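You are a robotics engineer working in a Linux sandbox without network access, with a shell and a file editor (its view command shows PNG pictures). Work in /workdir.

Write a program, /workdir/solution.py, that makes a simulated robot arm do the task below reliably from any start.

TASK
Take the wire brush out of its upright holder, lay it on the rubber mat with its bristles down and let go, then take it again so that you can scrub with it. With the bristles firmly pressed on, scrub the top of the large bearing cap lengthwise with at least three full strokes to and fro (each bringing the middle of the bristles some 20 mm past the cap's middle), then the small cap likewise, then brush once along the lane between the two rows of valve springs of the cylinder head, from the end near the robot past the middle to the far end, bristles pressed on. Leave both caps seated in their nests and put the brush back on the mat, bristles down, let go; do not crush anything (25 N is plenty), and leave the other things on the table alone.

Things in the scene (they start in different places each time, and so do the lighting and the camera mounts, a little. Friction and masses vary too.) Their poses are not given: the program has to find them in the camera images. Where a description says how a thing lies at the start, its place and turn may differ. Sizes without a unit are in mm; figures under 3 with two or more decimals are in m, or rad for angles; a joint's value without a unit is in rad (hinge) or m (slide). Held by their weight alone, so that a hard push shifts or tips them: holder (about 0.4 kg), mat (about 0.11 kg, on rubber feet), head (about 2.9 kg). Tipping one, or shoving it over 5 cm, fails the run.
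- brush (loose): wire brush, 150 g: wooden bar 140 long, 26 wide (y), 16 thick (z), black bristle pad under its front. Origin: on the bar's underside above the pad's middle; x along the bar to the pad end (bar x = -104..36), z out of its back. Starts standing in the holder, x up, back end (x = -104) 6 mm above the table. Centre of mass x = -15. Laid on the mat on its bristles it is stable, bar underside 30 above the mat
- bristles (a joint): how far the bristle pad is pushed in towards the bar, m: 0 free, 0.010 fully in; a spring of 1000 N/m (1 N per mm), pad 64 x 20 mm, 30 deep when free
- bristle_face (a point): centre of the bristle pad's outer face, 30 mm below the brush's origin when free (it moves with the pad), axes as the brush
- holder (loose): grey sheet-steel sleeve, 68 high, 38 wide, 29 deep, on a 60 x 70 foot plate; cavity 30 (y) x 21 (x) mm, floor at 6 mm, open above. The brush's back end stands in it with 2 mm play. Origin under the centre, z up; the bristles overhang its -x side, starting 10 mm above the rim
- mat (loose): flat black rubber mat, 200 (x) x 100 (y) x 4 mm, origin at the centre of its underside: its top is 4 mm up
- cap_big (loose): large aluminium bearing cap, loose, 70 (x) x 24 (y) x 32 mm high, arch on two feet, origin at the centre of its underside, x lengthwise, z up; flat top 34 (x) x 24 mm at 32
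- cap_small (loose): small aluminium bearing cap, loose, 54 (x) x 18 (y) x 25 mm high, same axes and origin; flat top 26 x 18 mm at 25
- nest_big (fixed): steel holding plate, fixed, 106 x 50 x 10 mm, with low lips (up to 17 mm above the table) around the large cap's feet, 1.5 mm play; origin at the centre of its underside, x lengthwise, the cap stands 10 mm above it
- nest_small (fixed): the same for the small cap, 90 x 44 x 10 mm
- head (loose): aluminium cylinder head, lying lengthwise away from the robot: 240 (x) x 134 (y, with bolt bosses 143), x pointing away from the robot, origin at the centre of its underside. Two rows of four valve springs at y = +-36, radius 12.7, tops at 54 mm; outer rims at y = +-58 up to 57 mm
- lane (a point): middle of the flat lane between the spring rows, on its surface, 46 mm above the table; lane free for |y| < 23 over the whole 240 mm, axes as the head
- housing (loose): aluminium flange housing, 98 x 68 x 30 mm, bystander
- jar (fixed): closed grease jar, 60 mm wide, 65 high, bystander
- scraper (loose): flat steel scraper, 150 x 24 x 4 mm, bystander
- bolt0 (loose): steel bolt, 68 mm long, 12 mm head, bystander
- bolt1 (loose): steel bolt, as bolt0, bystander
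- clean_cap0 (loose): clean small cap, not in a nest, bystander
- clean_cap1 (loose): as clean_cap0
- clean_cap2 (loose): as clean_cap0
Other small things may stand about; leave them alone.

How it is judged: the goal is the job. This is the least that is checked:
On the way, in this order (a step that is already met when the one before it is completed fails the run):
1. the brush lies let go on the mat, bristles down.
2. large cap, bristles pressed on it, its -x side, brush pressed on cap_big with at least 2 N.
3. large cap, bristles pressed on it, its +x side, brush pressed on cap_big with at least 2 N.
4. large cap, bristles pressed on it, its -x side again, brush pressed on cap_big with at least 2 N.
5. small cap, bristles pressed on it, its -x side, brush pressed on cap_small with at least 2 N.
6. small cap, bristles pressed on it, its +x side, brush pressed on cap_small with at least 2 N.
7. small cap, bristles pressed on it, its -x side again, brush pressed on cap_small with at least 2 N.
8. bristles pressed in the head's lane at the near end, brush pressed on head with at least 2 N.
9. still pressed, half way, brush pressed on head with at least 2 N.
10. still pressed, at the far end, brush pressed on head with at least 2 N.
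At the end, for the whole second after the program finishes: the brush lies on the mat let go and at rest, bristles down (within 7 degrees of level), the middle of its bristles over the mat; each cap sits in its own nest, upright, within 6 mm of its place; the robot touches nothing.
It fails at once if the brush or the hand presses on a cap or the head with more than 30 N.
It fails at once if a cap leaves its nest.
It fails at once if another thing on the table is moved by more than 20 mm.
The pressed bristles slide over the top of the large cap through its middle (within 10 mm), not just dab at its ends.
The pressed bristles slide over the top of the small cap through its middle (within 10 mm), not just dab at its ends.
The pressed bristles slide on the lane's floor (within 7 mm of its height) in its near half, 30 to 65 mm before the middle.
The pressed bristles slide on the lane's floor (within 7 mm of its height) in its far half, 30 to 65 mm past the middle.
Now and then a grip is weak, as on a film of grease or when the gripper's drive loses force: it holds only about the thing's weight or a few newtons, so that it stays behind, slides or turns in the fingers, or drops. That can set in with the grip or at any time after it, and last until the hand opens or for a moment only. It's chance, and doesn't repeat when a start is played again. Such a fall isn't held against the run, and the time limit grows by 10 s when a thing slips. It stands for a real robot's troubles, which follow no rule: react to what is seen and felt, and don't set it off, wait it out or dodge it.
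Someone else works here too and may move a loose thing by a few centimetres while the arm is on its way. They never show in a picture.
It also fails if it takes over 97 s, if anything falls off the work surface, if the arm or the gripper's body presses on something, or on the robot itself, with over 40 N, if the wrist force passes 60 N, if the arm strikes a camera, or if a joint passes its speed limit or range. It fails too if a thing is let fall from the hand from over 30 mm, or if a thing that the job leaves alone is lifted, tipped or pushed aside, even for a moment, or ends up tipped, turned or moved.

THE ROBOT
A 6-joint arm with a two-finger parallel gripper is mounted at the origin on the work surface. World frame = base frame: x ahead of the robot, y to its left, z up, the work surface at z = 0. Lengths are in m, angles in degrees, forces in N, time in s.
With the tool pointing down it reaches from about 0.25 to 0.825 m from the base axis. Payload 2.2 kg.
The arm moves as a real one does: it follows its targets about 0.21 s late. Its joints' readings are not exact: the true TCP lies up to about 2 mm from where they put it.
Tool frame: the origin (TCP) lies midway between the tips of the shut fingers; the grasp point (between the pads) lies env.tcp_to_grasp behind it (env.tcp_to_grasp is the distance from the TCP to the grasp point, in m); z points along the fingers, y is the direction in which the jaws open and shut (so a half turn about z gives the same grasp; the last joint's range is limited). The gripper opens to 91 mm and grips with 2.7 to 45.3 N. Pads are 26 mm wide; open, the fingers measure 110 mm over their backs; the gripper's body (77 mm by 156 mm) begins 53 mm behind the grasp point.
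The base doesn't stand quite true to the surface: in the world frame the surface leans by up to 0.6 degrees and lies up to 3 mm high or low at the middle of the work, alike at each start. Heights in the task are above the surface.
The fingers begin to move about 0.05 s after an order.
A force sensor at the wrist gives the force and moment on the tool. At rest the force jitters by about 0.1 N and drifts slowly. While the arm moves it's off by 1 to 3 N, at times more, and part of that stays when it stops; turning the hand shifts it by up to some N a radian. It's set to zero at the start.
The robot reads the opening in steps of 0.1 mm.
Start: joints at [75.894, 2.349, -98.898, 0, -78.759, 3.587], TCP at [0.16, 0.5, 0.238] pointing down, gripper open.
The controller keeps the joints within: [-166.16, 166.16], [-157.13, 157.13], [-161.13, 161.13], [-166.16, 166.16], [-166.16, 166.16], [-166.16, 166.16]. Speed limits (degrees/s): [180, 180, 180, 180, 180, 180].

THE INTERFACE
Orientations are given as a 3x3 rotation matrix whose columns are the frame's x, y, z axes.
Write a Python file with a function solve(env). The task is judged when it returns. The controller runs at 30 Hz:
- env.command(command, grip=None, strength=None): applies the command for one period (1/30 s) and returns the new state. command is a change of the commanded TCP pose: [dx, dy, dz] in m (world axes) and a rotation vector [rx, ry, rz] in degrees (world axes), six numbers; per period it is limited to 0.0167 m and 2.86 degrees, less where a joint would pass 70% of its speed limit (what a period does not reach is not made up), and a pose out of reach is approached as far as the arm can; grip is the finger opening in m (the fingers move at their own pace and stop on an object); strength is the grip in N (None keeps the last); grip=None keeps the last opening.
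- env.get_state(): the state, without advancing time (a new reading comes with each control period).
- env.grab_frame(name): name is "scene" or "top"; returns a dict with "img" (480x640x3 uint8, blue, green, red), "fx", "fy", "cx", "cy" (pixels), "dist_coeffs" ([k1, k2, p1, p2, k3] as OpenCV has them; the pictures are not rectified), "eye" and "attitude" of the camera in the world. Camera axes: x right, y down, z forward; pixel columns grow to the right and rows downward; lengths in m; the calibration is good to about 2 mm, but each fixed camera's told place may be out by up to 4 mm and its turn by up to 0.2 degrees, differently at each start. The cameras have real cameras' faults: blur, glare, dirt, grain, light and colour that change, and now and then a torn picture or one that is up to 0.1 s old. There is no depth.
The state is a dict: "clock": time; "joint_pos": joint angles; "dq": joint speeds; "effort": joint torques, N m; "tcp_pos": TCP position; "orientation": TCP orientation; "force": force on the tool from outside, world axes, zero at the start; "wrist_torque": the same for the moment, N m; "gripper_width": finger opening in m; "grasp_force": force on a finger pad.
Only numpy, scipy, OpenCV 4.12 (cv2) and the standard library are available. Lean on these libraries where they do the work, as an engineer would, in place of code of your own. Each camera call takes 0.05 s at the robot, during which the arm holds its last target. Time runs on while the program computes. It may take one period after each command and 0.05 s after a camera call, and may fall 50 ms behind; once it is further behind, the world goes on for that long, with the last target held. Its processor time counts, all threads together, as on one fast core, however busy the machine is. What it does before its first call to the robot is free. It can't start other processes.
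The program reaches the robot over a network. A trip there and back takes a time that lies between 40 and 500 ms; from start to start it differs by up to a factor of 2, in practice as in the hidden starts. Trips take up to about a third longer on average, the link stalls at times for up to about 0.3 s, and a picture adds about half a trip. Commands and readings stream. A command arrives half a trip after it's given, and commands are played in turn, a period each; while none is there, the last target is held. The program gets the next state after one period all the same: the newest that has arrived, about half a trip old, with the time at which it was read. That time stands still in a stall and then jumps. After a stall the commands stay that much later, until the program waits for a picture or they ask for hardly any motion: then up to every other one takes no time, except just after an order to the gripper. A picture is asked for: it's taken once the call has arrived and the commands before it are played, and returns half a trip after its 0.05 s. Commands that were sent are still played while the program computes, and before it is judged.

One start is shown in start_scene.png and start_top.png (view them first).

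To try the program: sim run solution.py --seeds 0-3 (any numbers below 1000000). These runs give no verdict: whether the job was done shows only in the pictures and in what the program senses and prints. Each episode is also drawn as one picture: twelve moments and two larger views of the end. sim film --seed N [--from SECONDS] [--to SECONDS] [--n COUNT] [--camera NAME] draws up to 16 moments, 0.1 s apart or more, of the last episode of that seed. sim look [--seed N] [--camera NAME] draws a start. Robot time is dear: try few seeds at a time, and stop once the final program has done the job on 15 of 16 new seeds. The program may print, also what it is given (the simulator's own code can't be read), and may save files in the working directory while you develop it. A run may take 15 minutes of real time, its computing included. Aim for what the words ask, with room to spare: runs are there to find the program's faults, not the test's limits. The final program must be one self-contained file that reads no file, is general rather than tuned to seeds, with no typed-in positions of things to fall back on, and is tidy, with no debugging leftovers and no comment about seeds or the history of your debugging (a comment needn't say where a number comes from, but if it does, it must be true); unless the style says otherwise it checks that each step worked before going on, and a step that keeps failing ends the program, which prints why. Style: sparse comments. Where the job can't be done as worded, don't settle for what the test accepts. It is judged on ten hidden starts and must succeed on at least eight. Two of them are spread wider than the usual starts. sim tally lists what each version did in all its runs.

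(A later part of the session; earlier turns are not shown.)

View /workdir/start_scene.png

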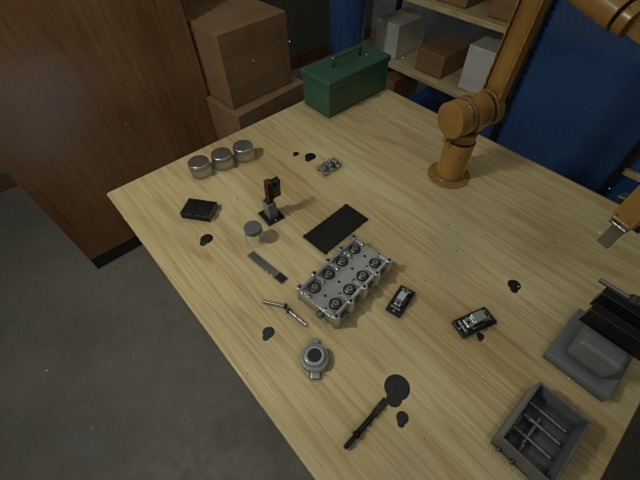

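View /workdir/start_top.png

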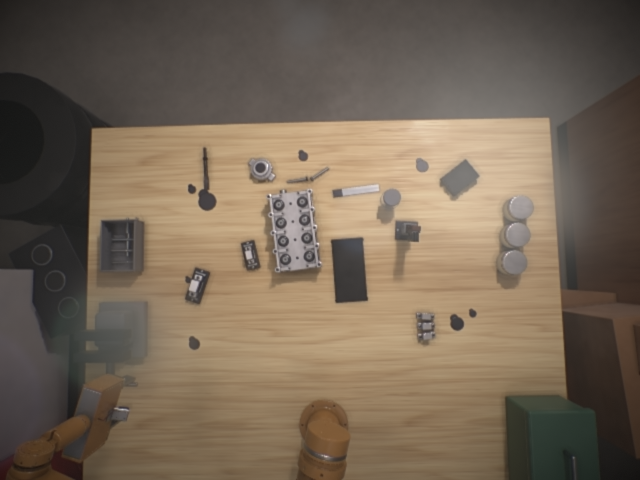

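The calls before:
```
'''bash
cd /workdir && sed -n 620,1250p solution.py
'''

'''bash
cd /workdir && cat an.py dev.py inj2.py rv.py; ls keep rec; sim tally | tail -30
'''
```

```text
    best = max(fits, key=score)
    twins = [best @ pose(BAR_MIDDLE, turn(axis, 180)) @ pose(-BAR_MIDDLE) for axis in (X, Y, Z)]
    fits = [refine(cameras, BRUSH, T, TWISTS, 5) for T in sorted(fits + twins, key=score)[-3:]]
    slid = search(cameras, BRUSH, [before @ pose(rot=turn(before[2, :3], a)) for a in (0, -12, 12)], 0.08)[0]
    return max(fits + [refine(cameras, BRUSH, slid, level_twists(slid))], key=score)


# ---------------------------------------------------------------- the job

STAND_OFF = 0.055
CARRY_HEIGHT, REACH_HEIGHT, SAFE_HEIGHT = 0.125, 0.18, 0.215
SCRUB_FORCE, STROKE, LANE_END = 7.0, 0.024, 0.100


def levelled(brush):
    return pose((*brush[:2, 3], 0.033), turn(Z, heading(brush)))


def tilt_cost(tools):
    return 50 * (1 - tools[..., 2, 2] ** 2) ** 2


def across_width(grasp):
    return abs(grasp[1, 1]) > 0.5


def opening_for(grasp):
    return OPENING if across_width(grasp) else NARROW_OPENING


def places_on_mat():
    """Poses to put the brush down in, and their costs.

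    A fallen brush cannot be righted in one grasp: it is stood on its nose first, and before that turned if need be."""
    lying = [(pose((0, y, 0), turn(Z, a)) @ pose((x, 0, 0.034 + 0.0005 * pitch), turn(Y, -pitch)),
              0.5 * min(abs(a), 180 - abs(a)) + 4 * (x < 0) + 4 * (y != 0) + 5 * pitch)
             for a, x, y, pitch in product(range(-180, 180, 10), (0.025, -0.015), (0, -0.015, 0.015), (0, 8, 16))]
    standing = [(pose((x, 0, 0), turn(Z, a)) @ ON_NOSE, 170 + 100 * abs(x) - 20 * np.cos(np.radians(a)))
                for a, x in product(range(-180, 180, 15), (0, -0.05, 0.05))]
    turned = [(pose((0, 0, z * MM), turn(Z, a) @ turn(X, roll)) @ pose(-BAR_MIDDLE), 380 + 0.2 * abs(a - 180))
              for a, (roll, z) in product(range(140, 221, 20), ((90, 17), (-90, 17), (180, 12)))]
    return map(np.array, zip(*lying, *standing, *turned))


PLACES, PLACE_COSTS = places_on_mat()


class Job:
    def __init__(self, env):
        self.env = env
        self.arm = Arm(env)
        self.cameras, self.things = first_look(env)
        self.brush = self.things["holder"] @ IN_HOLDER  # while it rests; None when it is lost
        self.last_seen = self.brush
        self.in_holder, self.seen_twice = True, False
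        self.held = None  # the brush in the tool's frame, while it is gripped
        self.rise = None  # how much higher than modelled the first contact with this grasp was
        self.to_do = list(SURFACES)
        self.unchecked = None  # a surface brushed since the brush was last seen in the hand

    def run(self):
        self.bring_to_mat()
        setbacks = 0
        while self.to_do:
            name = self.to_do[0]
            try:
                if self.held is None:
                    self.take_for_scrubbing()
                self.scrub(name)
                self.log(f"{self.to_do.pop(0)} brushed")
            except Setback as why:
                self.log(f"{name}: {why}")
                setbacks += 1
                self.bring_to_mat()
                if setbacks == 4:
                    raise GiveUp(f"brushing the {name} keeps failing: {why}")
        self.bring_to_mat()
        for name in ("large cap", "small cap"):
            if likeness(self.cameras, SHAPES[name], self.things[name]) < 0.3:
                self.log(f"could not confirm that the {name} is seated")

    def log(self, message):
        print(f"{self.arm.state['clock']:5.1f} s  {message}")

    # Seeing

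    def look(self):
        self.arm.settle(joint_speed=2.5)
        frames = [self.env.grab_frame(camera.name) for camera in self.cameras]
        for _ in range(3):
            self.arm.step()
        hulls = arm_hulls(self.arm.state["joint_pos"], self.arm.state["gripper_width"])
        for camera, frame in zip(self.cameras, frames):
            camera.update(frame, hulls)

    @contextmanager
    def masked(self, hulls, afresh=False):
        """Hide the hulls in the latest pictures, as well as the arm or (afresh) in its place."""
        saved = [camera.clear for camera in self.cameras]
        for camera in self.cameras:
            camera.clear = (camera.clear | afresh) & ~camera.cover(hulls)
        yield
        for camera, clear in zip(self.cameras, saved):
            camera.clear = clear

    def vantage(self, options, points):
        """The reachable option from which the arm hides least of the points; earlier ones are preferred."""
        q, usable = inverse(options)
        scores = np.where(usable, -0.04 * np.arange(len(options)), -np.inf)
        for i in np.flatnonzero(usable):
            hulls = arm_hulls(q[i], OPENING)
            scores[i] += sum(np.sqrt(1 - c.sample(c.cover(hulls), points).mean()) for c in self.cameras)
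        if not usable.any():
            raise Setback("no reachable pose to look from")
        return options[np.argmax(scores)]

    def has_moved(self, name):
        """Check a loose thing against the latest pictures, and follow it if it is somewhere else."""
        shape, old = SHAPES[name], self.things[name]
        guesses = [old @ pose(rot=turn(Z, a)) for a in range(-21, 22, 7)]
        with self.masked([] if self.held is None else [apply(self.arm.tool() @ self.held, BRUSH.points)]):
            options = [refine(self.cameras, shape, T, rounds=5)
                       for T in (old, search(self.cameras, shape, guesses, 0.07)[0])]
            before, *after = [likeness(self.cameras, shape, T) for T in [old] + options]
        new = options[np.argmax(after)]
        distance, angle = gap(old, new)
        if max(after) < max(before + 0.06, 0.45) or (distance < 0.005 and angle < 6):
            return False
        self.log(f"the {name} has moved by {distance / MM:.0f} mm")
        self.things[name] = new
        for camera in self.cameras:
            camera.shift_background(shape, old, new)
        return True

    def find_brush(self):
        """Get the arm out of the way and search for the brush."""
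        arm = self.arm
        arm.step(grip=OPENING)
        bearing = np.degrees(np.arctan2(self.last_seen[1, 3], self.last_seen[0, 3]))
        parks = [pose(rot=turn(Z, np.clip(bearing + a, -45, 45))) @ pose((0.3, 0, SAFE_HEIGHT), turn(X, 180))
                 for a in (0, -25, 25, -45, 45)]
        wrist_turn = np.clip(arm.state["joint_pos"][5], -150, 150)
        around = lattice(((-90, 90), (-90, 90), (0, 40)), 45) + self.last_seen[:3, 3] * (1, 1, 0)
        arm.travel(self.vantage([T @ pose(rot=turn(Z, wrist_turn)) for T in parks], around), SAFE_HEIGHT)
        self.look()
        self.has_moved("mat")
        if self.in_holder:
            holder = self.things["holder"]
            full, empty = (likeness(self.cameras, shape, holder) for shape in (SHAPES["holder"], EMPTY_HOLDER))
            self.in_holder = empty < max(full + 0.03, 0.5)
        if self.in_holder:
            self.has_moved("holder")
            self.brush = self.things["holder"] @ IN_HOLDER
            return
        brush = find_loose_brush(self.cameras, self.last_seen)
        if support(self.cameras, brush, least=0)[0] < 250:
            self.last_seen = pose(brush[:3, 3], self.last_seen[:3, :3])
            raise Setback("cannot see the brush")
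        self.seen_twice = gap(brush, self.last_seen)[0] < 0.010
        self.brush = self.last_seen = brush

    def calibrate_on_fingers(self):
        """Remove the error the cameras share, across the jaws, by finding the open fingers in the pictures."""
        tool = self.arm.tool()
        hulls = arm_hulls(self.arm.state["joint_pos"], OPENING)
        with self.masked(hulls[2:], afresh=True):
            seen = max((shifted(tool, y * MM * tool[:3, 1]) for y in range(-9, 10)),
                       key=lambda T: likeness(self.cameras, OPEN_FINGERS, T))
            seen = refine(self.cameras, OPEN_FINGERS, seen, level_twists(tool)[:2])
            trusted = likeness(self.cameras, OPEN_FINGERS, seen) > 0.35
        across = (seen - tool)[:3, 3] @ tool[:3, 1]
        if trusted and abs(across) < 0.010:
            error = 0.8 * across * tool[:3, 1] * (1, 1, 0)
            for camera in self.cameras:
                camera.errors = camera.errors + error[:2]
            self.things = {name: shifted(T, -error) for name, T in self.things.items()}

    def confirm_brush(self):
        """Check that the resting brush is where it is thought to be."""
        if self.in_holder:
            self.calibrate_on_fingers()
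            self.has_moved("holder")
            self.brush = self.things["holder"] @ IN_HOLDER
            return
        if self.seen_twice:
            self.seen_twice = False
            return
        seen = refine(self.cameras, BRUSH, self.brush, level_twists(self.brush)[:2])
        rival = search(self.cameras, BRUSH, [self.brush], 0.06)[0]
        total, rival_total = (support(self.cameras, T)[0] for T in (seen, rival))
        offset = apply(inv(self.brush), seen[:3, 3])
        elsewhere = rival_total > max(1.2 * total, total + 80) and gap(rival, seen)[0] > 0.01
        absent = all(support([camera], seen, least=-0.3)[0] < 10 for camera in self.cameras)
        if absent or elsewhere or norm(offset[1:]) > 0.010:
            self.brush = None
            raise Setback("the brush is not where it was")
        self.brush = self.last_seen = self.brush @ pose(offset * (1, 0.4, 0.4))

    def slipped_hold(self, angles):
        """The brush in the tool's frame, if it is clearly seen to have slid or turned between the pads."""
        tool, jaws = self.arm.tool(), -Z * self.env.tcp_to_grasp
        total, mean = support(self.cameras, refine(self.cameras, BRUSH, tool @ self.held, TWISTS[:3], 4))
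        if mean > 0.3 and total > 400:
            return None
        options = [pose(jaws, self.held[:3, :3] @ turn(Y, a)) @ pose((-x, 0, -0.007))
                   for a, x in product(angles, np.arange(-0.072, 0.041, 0.012))]
        best = max((tool @ held for held in options), key=lambda T: support(self.cameras, T)[0])
        best = refine(self.cameras, BRUSH, best, TWISTS[[0, 2, 4]], 6)
        gripped = abs(apply(inv(best) @ tool, jaws)[2] - 0.008) < 0.018
        distance, angle = gap(best, tool @ self.held)
        clear = support(self.cameras, best)[0] > max(1.3 * total, total + 120, 220)
        return inv(tool) @ best if gripped and clear and (distance > 0.014 or angle > 10) else None

    # Planning

    def crowding(self, points, margin, clutter=True, ignore=None):
        """A cost for having the points near known things, or where the first pictures showed anything else."""
        cost = 0
        for name in set(self.things) - {"mat", ignore}:
            cost += 300 * max(1 - SHAPES[name].clearance(self.things[name], points) / margin, 0) ** 2
        low = points[points[:, 2] < 0.076]
        if clutter and len(low):
            cost += 30 * min(np.sum(np.all([c.sample(c.cluttered, low) for c in self.cameras], axis=0)), 4)
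        return cost

    def hand_cost(self, tool, q, grasp):
        body = np.vstack([apply(tool, HAND_POINTS), arm_hulls(q, OPENING)[5]])
        fingers = apply(tool, FINGER_POINTS[opening_for(grasp)])
        folded = 2 * max(abs(q[2]) - 140, 0)
        return self.crowding(body, 0.014) + self.crowding(fingers, 0.004) + 1000 * (body[:, 2].min() < 0.015) + folded

    def best_place(self, held, start, limit=np.inf):
        """The cheapest place on the mat for the brush as it is held, as (cost, brush pose)."""
        places = self.things["mat"] @ PLACES
        tools = places @ inv(held)
        q, usable = inverse(tools)
        above = tools.copy()
        above[:, 2, 3] = SAFE_HEIGHT
        lowest = (tools[:, 2, :3] @ HAND_POINTS.T).min(1) + tools[:, 2, 3]
        usable &= inverse(above)[1] & (tools[:, 2, 3] - TOOL_LENGTH * tools[:, 2, 2] > 0.14) & (lowest > 0.018)
        costs = PLACE_COSTS + tilt_cost(tools) + 8 * (places[:, 0, 0] < 0) + 0.04 * np.abs(q - start).max(1)
        best = (np.inf, None)
        for i in sorted(np.flatnonzero(usable), key=costs.__getitem__):
            if costs[i] < min(best[0], limit):
                cost = costs[i] + self.hand_cost(tools[i], q[i], inv(held))
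                cost += self.crowding(apply(places[i], BRUSH_POINTS), 0.015)
                best = min(best, (cost, places[i]), key=lambda item: item[0])
        return best

    def grasp(self, point, jaws, approach):
        """The tool's pose in the brush's frame."""
        return pose(point + approach * self.env.tcp_to_grasp, np.c_[np.cross(jaws, approach), jaws, approach])

    def reach_height(self):
        return REACH_HEIGHT if self.in_holder else SAFE_HEIGHT

    def grasp_options(self):
        """Ways to take the resting brush, as (cost, tool pose, tool in the brush's frame once the fingers are shut)."""
        brush = self.brush
        ground = max(apply(brush, BRUSH_POINTS)[:, 2].min(), 0.003)
        holds = [(-0.012, 0.006, Y)]
        if self.in_holder:
            holds += [(0.0, 0.006, Y)]
            skews = [0, -6, 6]  # the sleeve's play lets the pads turn the brush a little
        else:
            holds += [(-0.06, 0.008, Y), (-0.057, 0.008, Z), (-0.08, 0.008, Z)]
            roll = (np.degrees(np.arctan2(brush[2, 1], brush[2, 2])) + 45) % 90 - 45
            skews = [0, -roll] if abs(roll) > 6 and abs(brush[2, 0]) < 0.8 else [0]
        for (x, z, axis), skew in product(holds, skews):
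            squared = brush @ pose(BAR_MIDDLE, turn(X, skew)) @ pose(-BAR_MIDDLE)
            if abs(squared[2, :3] @ axis) > 0.6:
                continue
            for angle, side in product(range(0, 360, 6), (1, -1)):
                grasp = self.grasp(np.array([x, 0, z]), side * axis, turn(axis, angle) @ X)
                tool = squared @ grasp
                if tool[2, 2] > -0.45:
                    continue
                fingers = apply(tool, FINGER_POINTS[opening_for(grasp)])
                lift = max(ground + 0.003 - fingers[:, 2].min(), 0)
                while not self.in_holder and lift < 0.014 and self.crowding(fingers + lift * Z, 0.004, clutter=False):
                    lift += 0.002
                tool = shifted(tool, lift * Z)
                cost = tilt_cost(tool) + 3 * min(abs(skew), 6) + 600 * abs(x - holds[0][0]) + 2000 * lift
                yield cost, tool, inv(squared) @ tool

    def plan_transfer(self):
        """A grasp from which the resting brush can be put down on the mat: before and after the fingers shut."""
        best = (900, None, None)
        for cost, tool, grasp in sorted(self.grasp_options(), key=lambda item: item[0]):
            if cost > best[0]:
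                break
            back = shifted(tool, -STAND_OFF * tool[:3, 2])
            q, usable = inverse([tool, back, raised(back, self.reach_height()), shifted(tool, 0.12 * Z)])
            if usable.all() and BRUSH.clearance(inv(grasp), HAND_POINTS) > 0.006:
                cost += self.hand_cost(tool, q[0], grasp) + 0.03 * np.abs(q[0] - self.arm.state["joint_pos"]).max()
                cost += self.best_place(inv(grasp), q[0], best[0] - cost)[0]
                best = min(best, (cost, inv(self.brush) @ tool, grasp), key=lambda item: item[0])
        if best[1] is None:
            self.brush = None
            raise Setback("no safe way to take the brush as it lies")
        return best[1:]

    # Handling

    def check_grip(self):
        if self.arm.state["gripper_width"] < 0.010:
            self.held, self.last_seen = None, self.arm.tool() @ self.held
            raise Setback("the brush slipped out of the fingers")
        self.check_force(20, Z)

    def check_force(self, limit, way_out):
        if norm(self.arm.mean("force", 3)) > limit:
            self.arm.move(shifted(self.arm.tool(), 0.02 * way_out), ramp=2)
            self.arm.settle()
            raise Setback("bumped into something")

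    def hover_over_brush(self, grasp, height):
        tool = self.brush @ grasp
        back = shifted(tool, -STAND_OFF * tool[:3, 2])
        options = [shifted(back, lift * Z) for lift in (0, 0.04, 0.09, 0.15)]
        if not self.in_holder:
            options += [raised(shifted(back, offset), height) for offset in (-0.1 * Y, -0.14 * Y, 0.12 * Y)]
        self.arm.step(grip=opening_for(grasp))
        self.arm.travel(self.vantage(options, apply(self.brush, BRUSH_POINTS)), height)
        self.look()
        self.confirm_brush()

    def close_on_brush(self, approach, grasp, gently=False):
        arm, tool = self.arm, self.brush @ approach
        back, near = (shifted(tool, -distance * tool[:3, 2]) for distance in (STAND_OFF, 0.016))
        self.brush = None
        if not inverse([back, tool])[1].all():
            raise Setback("the brush is out of reach from this side")
        arm.move(raised(back, arm.target[2, 3]), back, near if gently else tool, speed=(0.25, 0.18, 0.13), ramp=8,
                 watch=lambda: self.check_force(8, -tool[:3, 2]))
        arm.settle(free=False, joint_speed=2.5 if gently else 1.5)
        short = arm.creep(tool) if gently else 0
        if short > 0.009:
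            arm.move(back, speed=0.13)
            raise Setback("something is in the fingers' way")
        thickness = 0.026 if across_width(grasp) else 0.016
        for _ in range(2):
            arm.grip(0)
            if abs(arm.state["gripper_width"] - thickness) < 0.003 and arm.state["grasp_force"] > GRIP_FORCE / 2:
                self.held = pose(short * Z) @ inv(grasp)
                return
            arm.grip(opening_for(grasp))
        arm.move(back, speed=0.13)
        raise Setback("the fingers did not get a firm hold")

    def pick_up(self):
        approach, grasp = self.plan_transfer()
        self.hover_over_brush(approach, self.reach_height())
        self.close_on_brush(approach, grasp, gently=not self.in_holder and self.brush[2, 0] > -0.9)
        self.arm.move(shifted(self.arm.target, Z * (0.12 if self.in_holder else 0.04)), speed=0.14,
                      watch=self.check_grip)

    def put_down(self, height):
        """Set the held brush on the mat, on its bristles if the grasp allows, and let go."""
        arm = self.arm

        def aim():
            place = self.best_place(self.held, inverse(arm.target)[0][0])[1]
            if place is not None:
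                return place @ inv(self.held)
            # Held too askew to be set down squarely: lower it as it hangs.
            tool = pose(self.things["mat"][:3, 3], arm.target[:3, :3])
            return shifted(tool, Z * (0.004 - apply(tool @ self.held, BRUSH.points)[:, 2].min()))

        def hover(tool):
            lowest = min(apply(tool @ held, BRUSH.points)[:, 2].min() for held in holds)
            return shifted(tool, Z * (0.055 - lowest))

        holds = [self.held]
        arm.travel(hover(aim()), height, watch=self.check_grip)
        for _ in range(2):
            self.look()
            self.check_grip()
            self.in_holder = False
            self.has_moved("mat")
            seen = self.slipped_hold(range(-120, 121, 15))
            if seen is None:
                break
            self.log("the brush has shifted in the fingers")
            self.held = seen
            holds.append(seen)
            arm.travel(hover(aim()), 0.17, watch=self.check_grip)
        tool = aim()
        if gap(hover(tool), arm.target)[0] > 0.002 or gap(tool, arm.target)[1] > 0.5:
            height = 0.17 if gap(tool, arm.target)[1] > 25 else arm.target[2, 3]
            arm.travel(hover(tool), height, speed=0.2, ramp=6, watch=self.check_grip)
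        on_bristles = (tool @ self.held)[2, 2] > 0.9
        tare, speed = arm.mean("force", 3)[2], 0.07 if len(holds) == 1 else 0.03
        while arm.target[2, 3] > tool[2, 3] + 0.012 and arm.mean("force", 3)[2] < tare + 4:
            arm.step(shifted(arm.target, -Z * speed / RATE))
        arm.touch(tool[2, 3] - 0.03, tare, self.check_grip, lead=0.007 if on_bristles else 0.004)
        brush = arm.tool() @ self.held
        arm.grip(arm.state["gripper_width"] + 0.022)
        self.held, self.last_seen = None, brush
        arm.move(shifted(arm.target, -0.05 * arm.target[:3, 2]), speed=0.2, ramp=6)
        if np.abs(brush[2, :3]).max() > 0.9:
            self.brush = self.last_seen = levelled(brush) if on_bristles else brush

    def lies_on_mat(self):
        if self.brush is None or self.brush[2, 2] < 0.94:
            return False
        x, y, z = apply(inv(self.things["mat"]) @ self.brush, BRISTLE_FACE)
        return abs(x) < 0.075 and abs(y) < 0.035 and z < 0.018

    def bring_to_mat(self):
        """From wherever the brush is, end with it seen lying on the mat and the open hand above it."""
        height = SAFE_HEIGHT if self.to_do else CARRY_HEIGHT
        self.unchecked, setbacks = None, 0
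        for _ in range(8):
            try:
                if self.held is None and self.brush is None:
                    self.find_brush()
                if self.held is None and not self.lies_on_mat():
                    self.pick_up()
                    height = SAFE_HEIGHT
                if self.held is not None:
                    self.put_down(height)
                if self.lies_on_mat():
                    self.brush = levelled(self.brush)
                    self.hover_over_brush(self.scrubbing_grasp(), 0.11)
                    self.log("brush on the mat")
                    return
            except Setback as why:
                self.log(why)
                setbacks += 1
                if setbacks == 5:
                    raise GiveUp(f"laying the brush on the mat keeps failing: {why}")
        raise GiveUp("the brush will not stay on its bristles")

    def scrubbing_grasp(self):
        """From above, close to the centre of mass."""
        grasps = [self.grasp(np.array([-0.011, 0, 0.007]), side * Y, -Z) for side in (-1, 1)]
        q, usable = inverse([self.brush @ grasp for grasp in grasps])
        return grasps[np.argmin(np.abs(q[:, 5]) + 360 * ~usable)]

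    def take_for_scrubbing(self):
        grasp = self.scrubbing_grasp()
        self.close_on_brush(grasp, grasp)
        self.rise = None
        self.arm.move(shifted(self.arm.target, 0.025 * Z), speed=0.1, ramp=6, watch=self.check_grip)

    # Scrubbing

    def scrub_line(self, name):
        """The frame to scrub in, on the surface with x away from the robot, and the brush's turn in it."""
        frame = self.things[name] @ pose(Z * SURFACES[name])
        if frame[:2, 0] @ frame[:2, 3] < 0:
            frame = frame @ pose(rot=turn(Z, 180))
        extent = LANE_END if name == "head" else STROKE
        options = []
        for reverse, skew in product((0, 180), (0, -8, 8, -16, 16)):
            R = turn(Z, reverse + skew)
            ends = [frame @ pose((x, 0, 0.022), R) for x in (-extent, extent)]
            q, usable = inverse([T @ inv(self.held) for T in ends])
            if usable.all():
                bar = np.vstack([apply(T, lattice(BAR, 8)) for T in ends])
                cost = self.crowding(bar, 0.012, clutter=False, ignore=name) + 4 * abs(skew)
                options.append((cost + 0.1 * abs(q[0, 5] - self.arm.state["joint_pos"][5]), R))
        if not options:
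            raise GiveUp(f"the {name} is out of reach")
        return frame, min(options, key=lambda item: item[0])[1]

    def check_brush_in_hand(self):
        """Look at the held brush; return how it appears in the tool's frame, camera errors included."""
        self.look()
        self.check_grip()
        unchecked, self.unchecked = self.unchecked, None
        if self.slipped_hold([0]) is not None:
            if unchecked:
                self.to_do.insert(0, unchecked)
            raise Setback("the brush has shifted in the fingers")
        tool = self.arm.tool()
        seen = refine(self.cameras, BRUSH, tool @ self.held, TWISTS[:2], 5)
        plausible = support(self.cameras, seen)[1] > 0.1 and gap(seen, tool @ self.held)[0] < 0.010
        return inv(tool) @ seen if plausible else self.held

    def scrub(self, name):
        arm = self.arm
        start = -LANE_END if name == "head" else 0

        def above(held, height):
            return frame @ pose((start, 0, height) - BRISTLE_FACE, R) @ inv(held)

        frame, R = self.scrub_line(name)
        arm.travel(above(self.held, 0.025), CARRY_HEIGHT, watch=self.check_grip)
        held = self.check_brush_in_hand()
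        tare = arm.mean("force", 3)[2]
        if name == "head" and self.has_moved(name):
            frame, R = self.scrub_line(name)
        expected = 0.004 if self.rise is None else self.rise
        arm.travel(above(held, expected + 0.008), above(held, 0.025)[2, 3], speed=0.1, ramp=6, watch=self.check_grip)
        level = above(held, expected)[2, 3]
        try:
            contact = arm.touch(level - 0.011, tare, self.check_grip)
            if contact > level + 0.011:
                raise Setback("the brush hangs too low in the fingers")
            stroke = Stroke(arm, frame, held, contact, tare, self.check_grip)
            stroke.press()
            if name == "head":
                stroke.along_lane()
            else:
                stroke.to_and_fro()
        finally:
            arm.move(shifted(arm.target, 0.025 * Z), speed=0.14, ramp=5)
        if name == "head":
            self.check_brush_in_hand()
            if self.has_moved(name):
                raise Setback("it moved under the brush")
        if self.rise is None:
            self.rise = contact - above(held, 0)[2, 3]
        self.unchecked = None if name == "head" else name


class Stroke:
    """Moves the touching brush along a frame's x axis, holding the force and the line by feedback."""

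    def __init__(self, arm, frame, held, contact, tare, watch):
        self.arm, self.frame, self.contact, self.tare, self.watch = arm, frame, contact, tare, watch
        self.face = arm.target[:3, :3] @ apply(held, BRISTLE_FACE)
        self.command = apply(inv(frame), arm.target[:3, 3] + self.face)
        self.track = []  # measured position along the line, and load
        self.surface = deque(maxlen=12)

    def step(self, x, gain=0.7):
        arm = self.arm
        load = arm.mean("force", 4)[2] - self.tare
        position = apply(inv(self.frame), arm.state["tcp_pos"] + self.face)
        self.command[0] = x
        self.command[1] = np.clip(self.command[1] - position[1] / RATE, -0.007, 0.007)
        self.command[2] -= gain * np.clip(SCRUB_FORCE - load, -12, 5) / PAD_STIFFNESS / RATE
        arm.step(pose(apply(self.frame, self.command) - self.face, arm.target[:3, :3]))
        self.track.append((position[0], load))
        self.surface.append(arm.mean("tcp_pos", 4)[2] + load / PAD_STIFFNESS)
        self.watch()
        if np.mean(self.surface) < self.contact - 0.0055:
            raise Setback("the brush gives way in the fingers")

    def slide(self, x, seconds):
        start, count = self.command[0], round(seconds * RATE)
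        for k in range(1, count + 1):
            self.step(start + (x - start) * (1 - np.cos(np.pi * k / count)) / 2)

    def press(self):
        missing = SCRUB_FORCE - (self.arm.mean("force", 4)[2] - self.tare)
        for _ in range(6):
            self.command[2] -= missing / PAD_STIFFNESS / 6
            self.step(self.command[0], gain=0)
        for _ in range(4 * RATE):
            self.step(self.command[0])
            if self.track[-1][1] > 0.7 * SCRUB_FORCE:
                return
        raise Setback("the bristles do not press on")

    def ends_reached(self):
        """How many times running the pressed bristles have gone 20 mm past the middle, on alternate sides."""
        count = side = 0
        for x, load in self.track:
            if load < 2:
                count = side = 0
            elif abs(x) > 0.020 and np.sign(x) != side:
                count, side = count + 1, np.sign(x)
        return count

    def to_and_fro(self):
        reach = STROKE + 0.004
        for n in range(16):
            self.slide(reach if n % 2 else -reach, 0.7 if n else 0.45)
            for _ in range(RATE // 2 if self.ends_reached() >= 6 else 0):
                self.step(self.command[0])
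                if self.ends_reached() >= 7 and abs(self.track[-1][0] - self.command[0]) < 0.007:
                    return
            if n >= 2:
                swing = np.ptp([x for x, _ in self.track[-50:]]) / 2
                reach = np.clip(reach + 0.5 * (STROKE - swing), STROKE, STROKE + 0.009)
        raise Setback("the strokes were not made with the bristles pressed on")

    def along_lane(self):
        self.track.clear()
        self.slide(LANE_END, 2.8)
        for _ in range(RATE):
            if self.track[-1][0] > LANE_END - 0.006:
                break
            self.step(LANE_END)
        x, load = np.transpose(self.track)
        if x.max() < LANE_END - 0.012 or load.min() < 2:
            raise Setback("the stroke was not made with the bristles pressed on")


def solve(env):
    try:
        Job(env).run()
        print("job done")
    except GiveUp as why:
        print(f"stopped: {why}")
```

```text
from rv import *
for fn in sorted(glob.glob('keep/*.pkl'))+['rec/'+n+'.pkl' for n in ('460679','472041','476789','471505','448186')]:
    d,j=load(fn)
    for i,L in enumerate(d['looks']):
        goto(j,L)
        if L['tag']!='find_brush' or (i>4 and 'seen' not in L): continue
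        last=L['last'] if L['last'].ndim==2 else pose(L['last'])
        T=find_loose_brush(j.cameras,last);S=L.get('seen');print(fn,i,T[:3,3]*1e3,'up',T[2,:3],'x',T[:3,0],'%.0f'%support(j.cameras,T,0)[0],'' if S is None else 'vs run: %.0f mm %.0f deg'%(gap(S,T)[0]*1e3,gap(S,T)[1]))

import pickle,traceback,copy
DROP=None;LIMIT=100
class Rec:
    def __init__(s,env): s.env=env; s.tcp_to_grasp=env.tcp_to_grasp; s.log=[]; s.frames=[]; s.job=None; s.hook=None
    def get_state(s): return s.env.get_state()
    def grab_frame(s,n):
        f=s.env.grab_frame(n); s.frames.append(f); return f
    def command(s,c,**k):
        if s.hook: k=s.hook(k)
        st=s.env.command(c,**k); s.log.append((s.job.arm.target[:3,3] if s.job else None,st)); return st
def V(a): return np.round(np.asarray(a)*1e3,1)
class Dev(Job):
    def __init__(s,env):
        s.looks=[];super().__init__(env); env.job=s
    def look(s):
        if s.arm.state['clock']>LIMIT: raise GiveUp('dev time')
        super().look(); s.looks.append(dict(tag=traceback.extract_stack()[-2].name,state=s.arm.state,frames=s.env.frames[-2:],held=s.held,brush=s.brush,things=dict(s.things),n=len(s.env.log),last=s.last_seen))
    def slipped_hold(s,a):
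        r=super().slipped_hold(a); t=s.arm.tool(); s.looks[-1]['seen']=None if r is None else t@r
        s.log('   hold sup %.0f %.2f'%support(s.cameras,t@s.held)+('' if r is None else ' -> %s %.0fdeg sup %.0f %.2f'%(V((inv(s.held)@r)[:3,3]),gap(r,s.held)[1],*support(s.cameras,t@r)))); return r
    def check_brush_in_hand(s):
        r=super().check_brush_in_hand(); print('              seen',V((inv(s.held)@r)[:2,3])); return r
    def calibrate_on_fingers(s):
        a=s.things['holder'];super().calibrate_on_fingers();print('              calib',V((s.things['holder']-a)[:2,3]))
    def confirm_brush(s):
        b=s.brush; super().confirm_brush(); s.looks[-1]['seen']=s.brush
        s.log('   confirm %s sup %.0f %.2f'%(V((inv(b)@s.brush)[:3,3]),*support(s.cameras,s.brush)))
    def find_brush(s):
        super().find_brush(); s.looks[-1]['seen']=s.brush
        s.log('   found %s up %s sup %.0f %.2f'%(V(s.brush[:3,3]),s.brush[2,:3].round(2),*support(s.cameras,s.brush)))
_touch=Arm.touch
def touch(s,*a,**k):
    r=_touch(s,*a,**k);print('%5.1f s     touch %.1f mm over floor, tare %.1f load %.1f'%(s.state['clock'],(r-a[0])*1e3,a[1],s.mean('force')[2]-a[1]));return r
Arm.touch=touch
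for nm in ('to_and_fro','along_lane'):
    def w(s,f=getattr(Stroke,nm)):
        n=len(s.arm.env.log);s.track.clear()
        try: f(s)
        finally:
            x,l=np.transpose(s.track);y=apply(inv(s.frame),np.array([a[1]['tcp_pos'] for a in s.arm.env.log[n:]])+s.face)[:,1]
            print('            x',V([x.min(),x.max()]),'y',V([y.min(),y.max()]),'load %.1f %.1f %.1f'%(l.min(),l.mean(),l.max()),'sink',V(np.mean(s.surface)-s.contact))
    setattr(Stroke,nm,w)
def solve(env):
    r=Rec(env);j=None
    try:
        j=Dev(r)
        if DROP: DROP(r,j)
        j.run(); print('job done; rise',V(j.rise))
    except GiveUp as e: print('stopped',e)
    except Exception: print(traceback.format_exc())
    name='/workdir/rec/%d.pkl'%(r.frames[0]['eye'][0]*1e6); print(name)
    pickle.dump(dict(first=r.frames[:4],looks=j.looks if j else [],log=r.log),open(name,'wb'))

LIMIT=92
def DROP(r,j):
    global PLACE_COSTS
    keep=PLACE_COSTS;PLACE_COSTS=np.where(PLACES[:,2,2]<-.9,0,2000.)
    f=j.put_down
    def g(h):
        global PLACE_COSTS
        f(h)
        if PLACE_COSTS is not keep: PLACE_COSTS=keep;j.brush=None;j.last_seen=pose(j.last_seen[:3,3]);j.log('## on its back')
    j.put_down=g
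    def stop(): raise GiveUp('## recovered')
    j.take_for_scrubbing=stop
import sys
from off import *
def load(fn):
    d=pickle.load(open(fn,'rb'));e=Env([d['first'][i] for i in (0,2,1,3)]);j=Job(e)
    if gap(d['looks'][1]['things']['head'],j.things['head'])[0]>.002: goto(j,d['looks'][0]);j.calibrate_on_fingers()
    return d,j
def goto(j,L):
    for n in ('mat','head','holder'):
        if gap(j.things[n],L['things'][n])[0]>.005:
            for c in j.cameras:c.shift_background(SHAPES[n],j.things[n],L['things'][n])
            j.things[n]=L['things'][n]
    j.arm.state=L['state'];h=arm_hulls(L['state']['joint_pos'],L['state']['gripper_width']);j.held=L['held'];j.brush=L['brush']
    for c,f in zip(j.cameras,L['frames']): c.update(f,h)
def pic(j,c,ctr,Ts,w=45,z=2.6):
    uv=c.project(ctr[None])[0].astype(int);lo=np.clip(uv-w,0,np.subtract(MAP_SIZE,2*w));hi=lo+2*w
    im=crop(c.image,lo,hi);a=(np.dstack([im[...,0]+.6*im[...,1],im[...,0],im[...,0]-.6*im[...,1]])*200*np.where(crop(c.clear,lo,hi),1,.55)[...,None])
    e=crop(c.evidence,lo,hi);b=128+127*np.dstack([e[...,1],e.min(2),e[...,0]])
    o=[]
    for k,m in enumerate((a,b)):
        m=cv2.resize(m.clip(0,255).astype('B'),None,fx=z,fy=z)
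        for T,col in zip(Ts,((0,255,0),(0,255,255),(255,0,255))):
            if T is not None:
                for P in (BAR,PAD): cv2.polylines(m,[cv2.convexHull(((c.project(apply(T,lattice(P)))-lo+.5)*z).astype(np.int32))],True,col if k==0 else (0,90,0)) if (k==0 or T is Ts[0]) else 0
        o.append(m)
    return o
def sheet(items,out='t.png',per=8):
    while len(items)%per and len(items)>per: items.append(items[0]*0)
    cv2.imwrite(out,np.vstack([np.hstack(items[i:i+per]) for i in range(0,len(items),per)]))
if __name__=='__main__':
    it=[]
    for arg in sys.argv[1:]:
        fn,_,ix=arg.partition(':');d,j=load('rec/%s.pkl'%fn)
        for i,L in enumerate(d['looks']):
            goto(j,L)
            if ix and str(i) not in ix.split(','): continue
            E=j.arm.tool()@j.held if j.held is not None else j.brush;S=L.get('seen')
            R=E if E is not None else S;ctr=apply(R,np.array([-.03,0,0])) if R is not None else L['last'][:3,3]
            t=np.vstack(sum([pic(j,c,ctr,[E,S]) for c in j.cameras],[]));cv2.putText(t,'%d %.1f %s'%(i,L['state']['clock'],L['tag'][:11]),(2,14),0,.5,(0,0,255),1);it.append(t)
    sheet(it)
keep:
438320.pkl
438320b.pkl
441116.pkl
446421.pkl
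452460.pkl
472041.pkl
478037.pkl

rec:
438320.pkl
441116.pkl
441787.pkl
445033.pkl
446421.pkl
448186.pkl
449199.pkl
449308.pkl
450811.pkl
452460.pkl
455995.pkl
456018.pkl
460679.pkl
461243.pkl
464080.pkl
467089.pkl
471505.pkl
472041.pkl
474135.pkl
474423.pkl
476789.pkl
478037.pkl
versions 1-10: 38 runs
version 11, t2.py: 1 runs, on seeds 9; peak wrist force 6 N, highest fall 0 mm, largest shift of a thing to be left alone 2 mm
version 12, t2.py: 2 runs, on seeds 7-8; peak wrist force 60 N, highest fall 31 mm, largest shift of a thing to be left alone 1 mm
version 13, t2.py: 1 runs, on seeds 10; peak wrist force 12 N, highest fall 37 mm, largest shift of a thing to be left alone 1 mm
version 14, t2.py: 1 runs, on seeds 11; peak wrist force 6 N, highest fall 0 mm, largest shift of a thing to be left alone 1 mm
version 15, t2.py: 2 runs, on seeds 8,12; peak wrist force 9 N, highest fall 63 mm, largest shift of a thing to be left alone 2 mm
version 16, t2.py: 1 runs, on seeds 13; peak wrist force 4 N, highest fall 0 mm, largest shift of a thing to be left alone 1 mm
version 17, t2.py: 1 runs, on seeds 14; peak wrist force 13 N, highest fall 93 mm, largest shift of a thing to be left alone 17 mm
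version 18, t1.py: 6 runs, on seeds 100-105; peak wrist force 11 N, highest fall 0 mm, largest shift of a thing to be left alone 3 mm
version 19, t1.py: 1 runs, on seeds 105; peak wrist force 9 N, highest fall 0 mm, largest shift of a thing to be left alone 1 mm
version 20, t2.py: 1 runs, on seeds 15; peak wrist force 3 N, highest fall 0 mm, largest shift of a thing to be left alone 0 mm
version 21, t2.py: 1 runs, on seeds 16; peak wrist force 9 N, highest fall 0 mm, largest shift of a thing to be left alone 1 mm
version 22, t2.py: 1 runs, on seeds 15; peak wrist force 8 N, highest fall 0 mm, largest shift of a thing to be left alone 0 mm
The program as it stands hasn't run.
```

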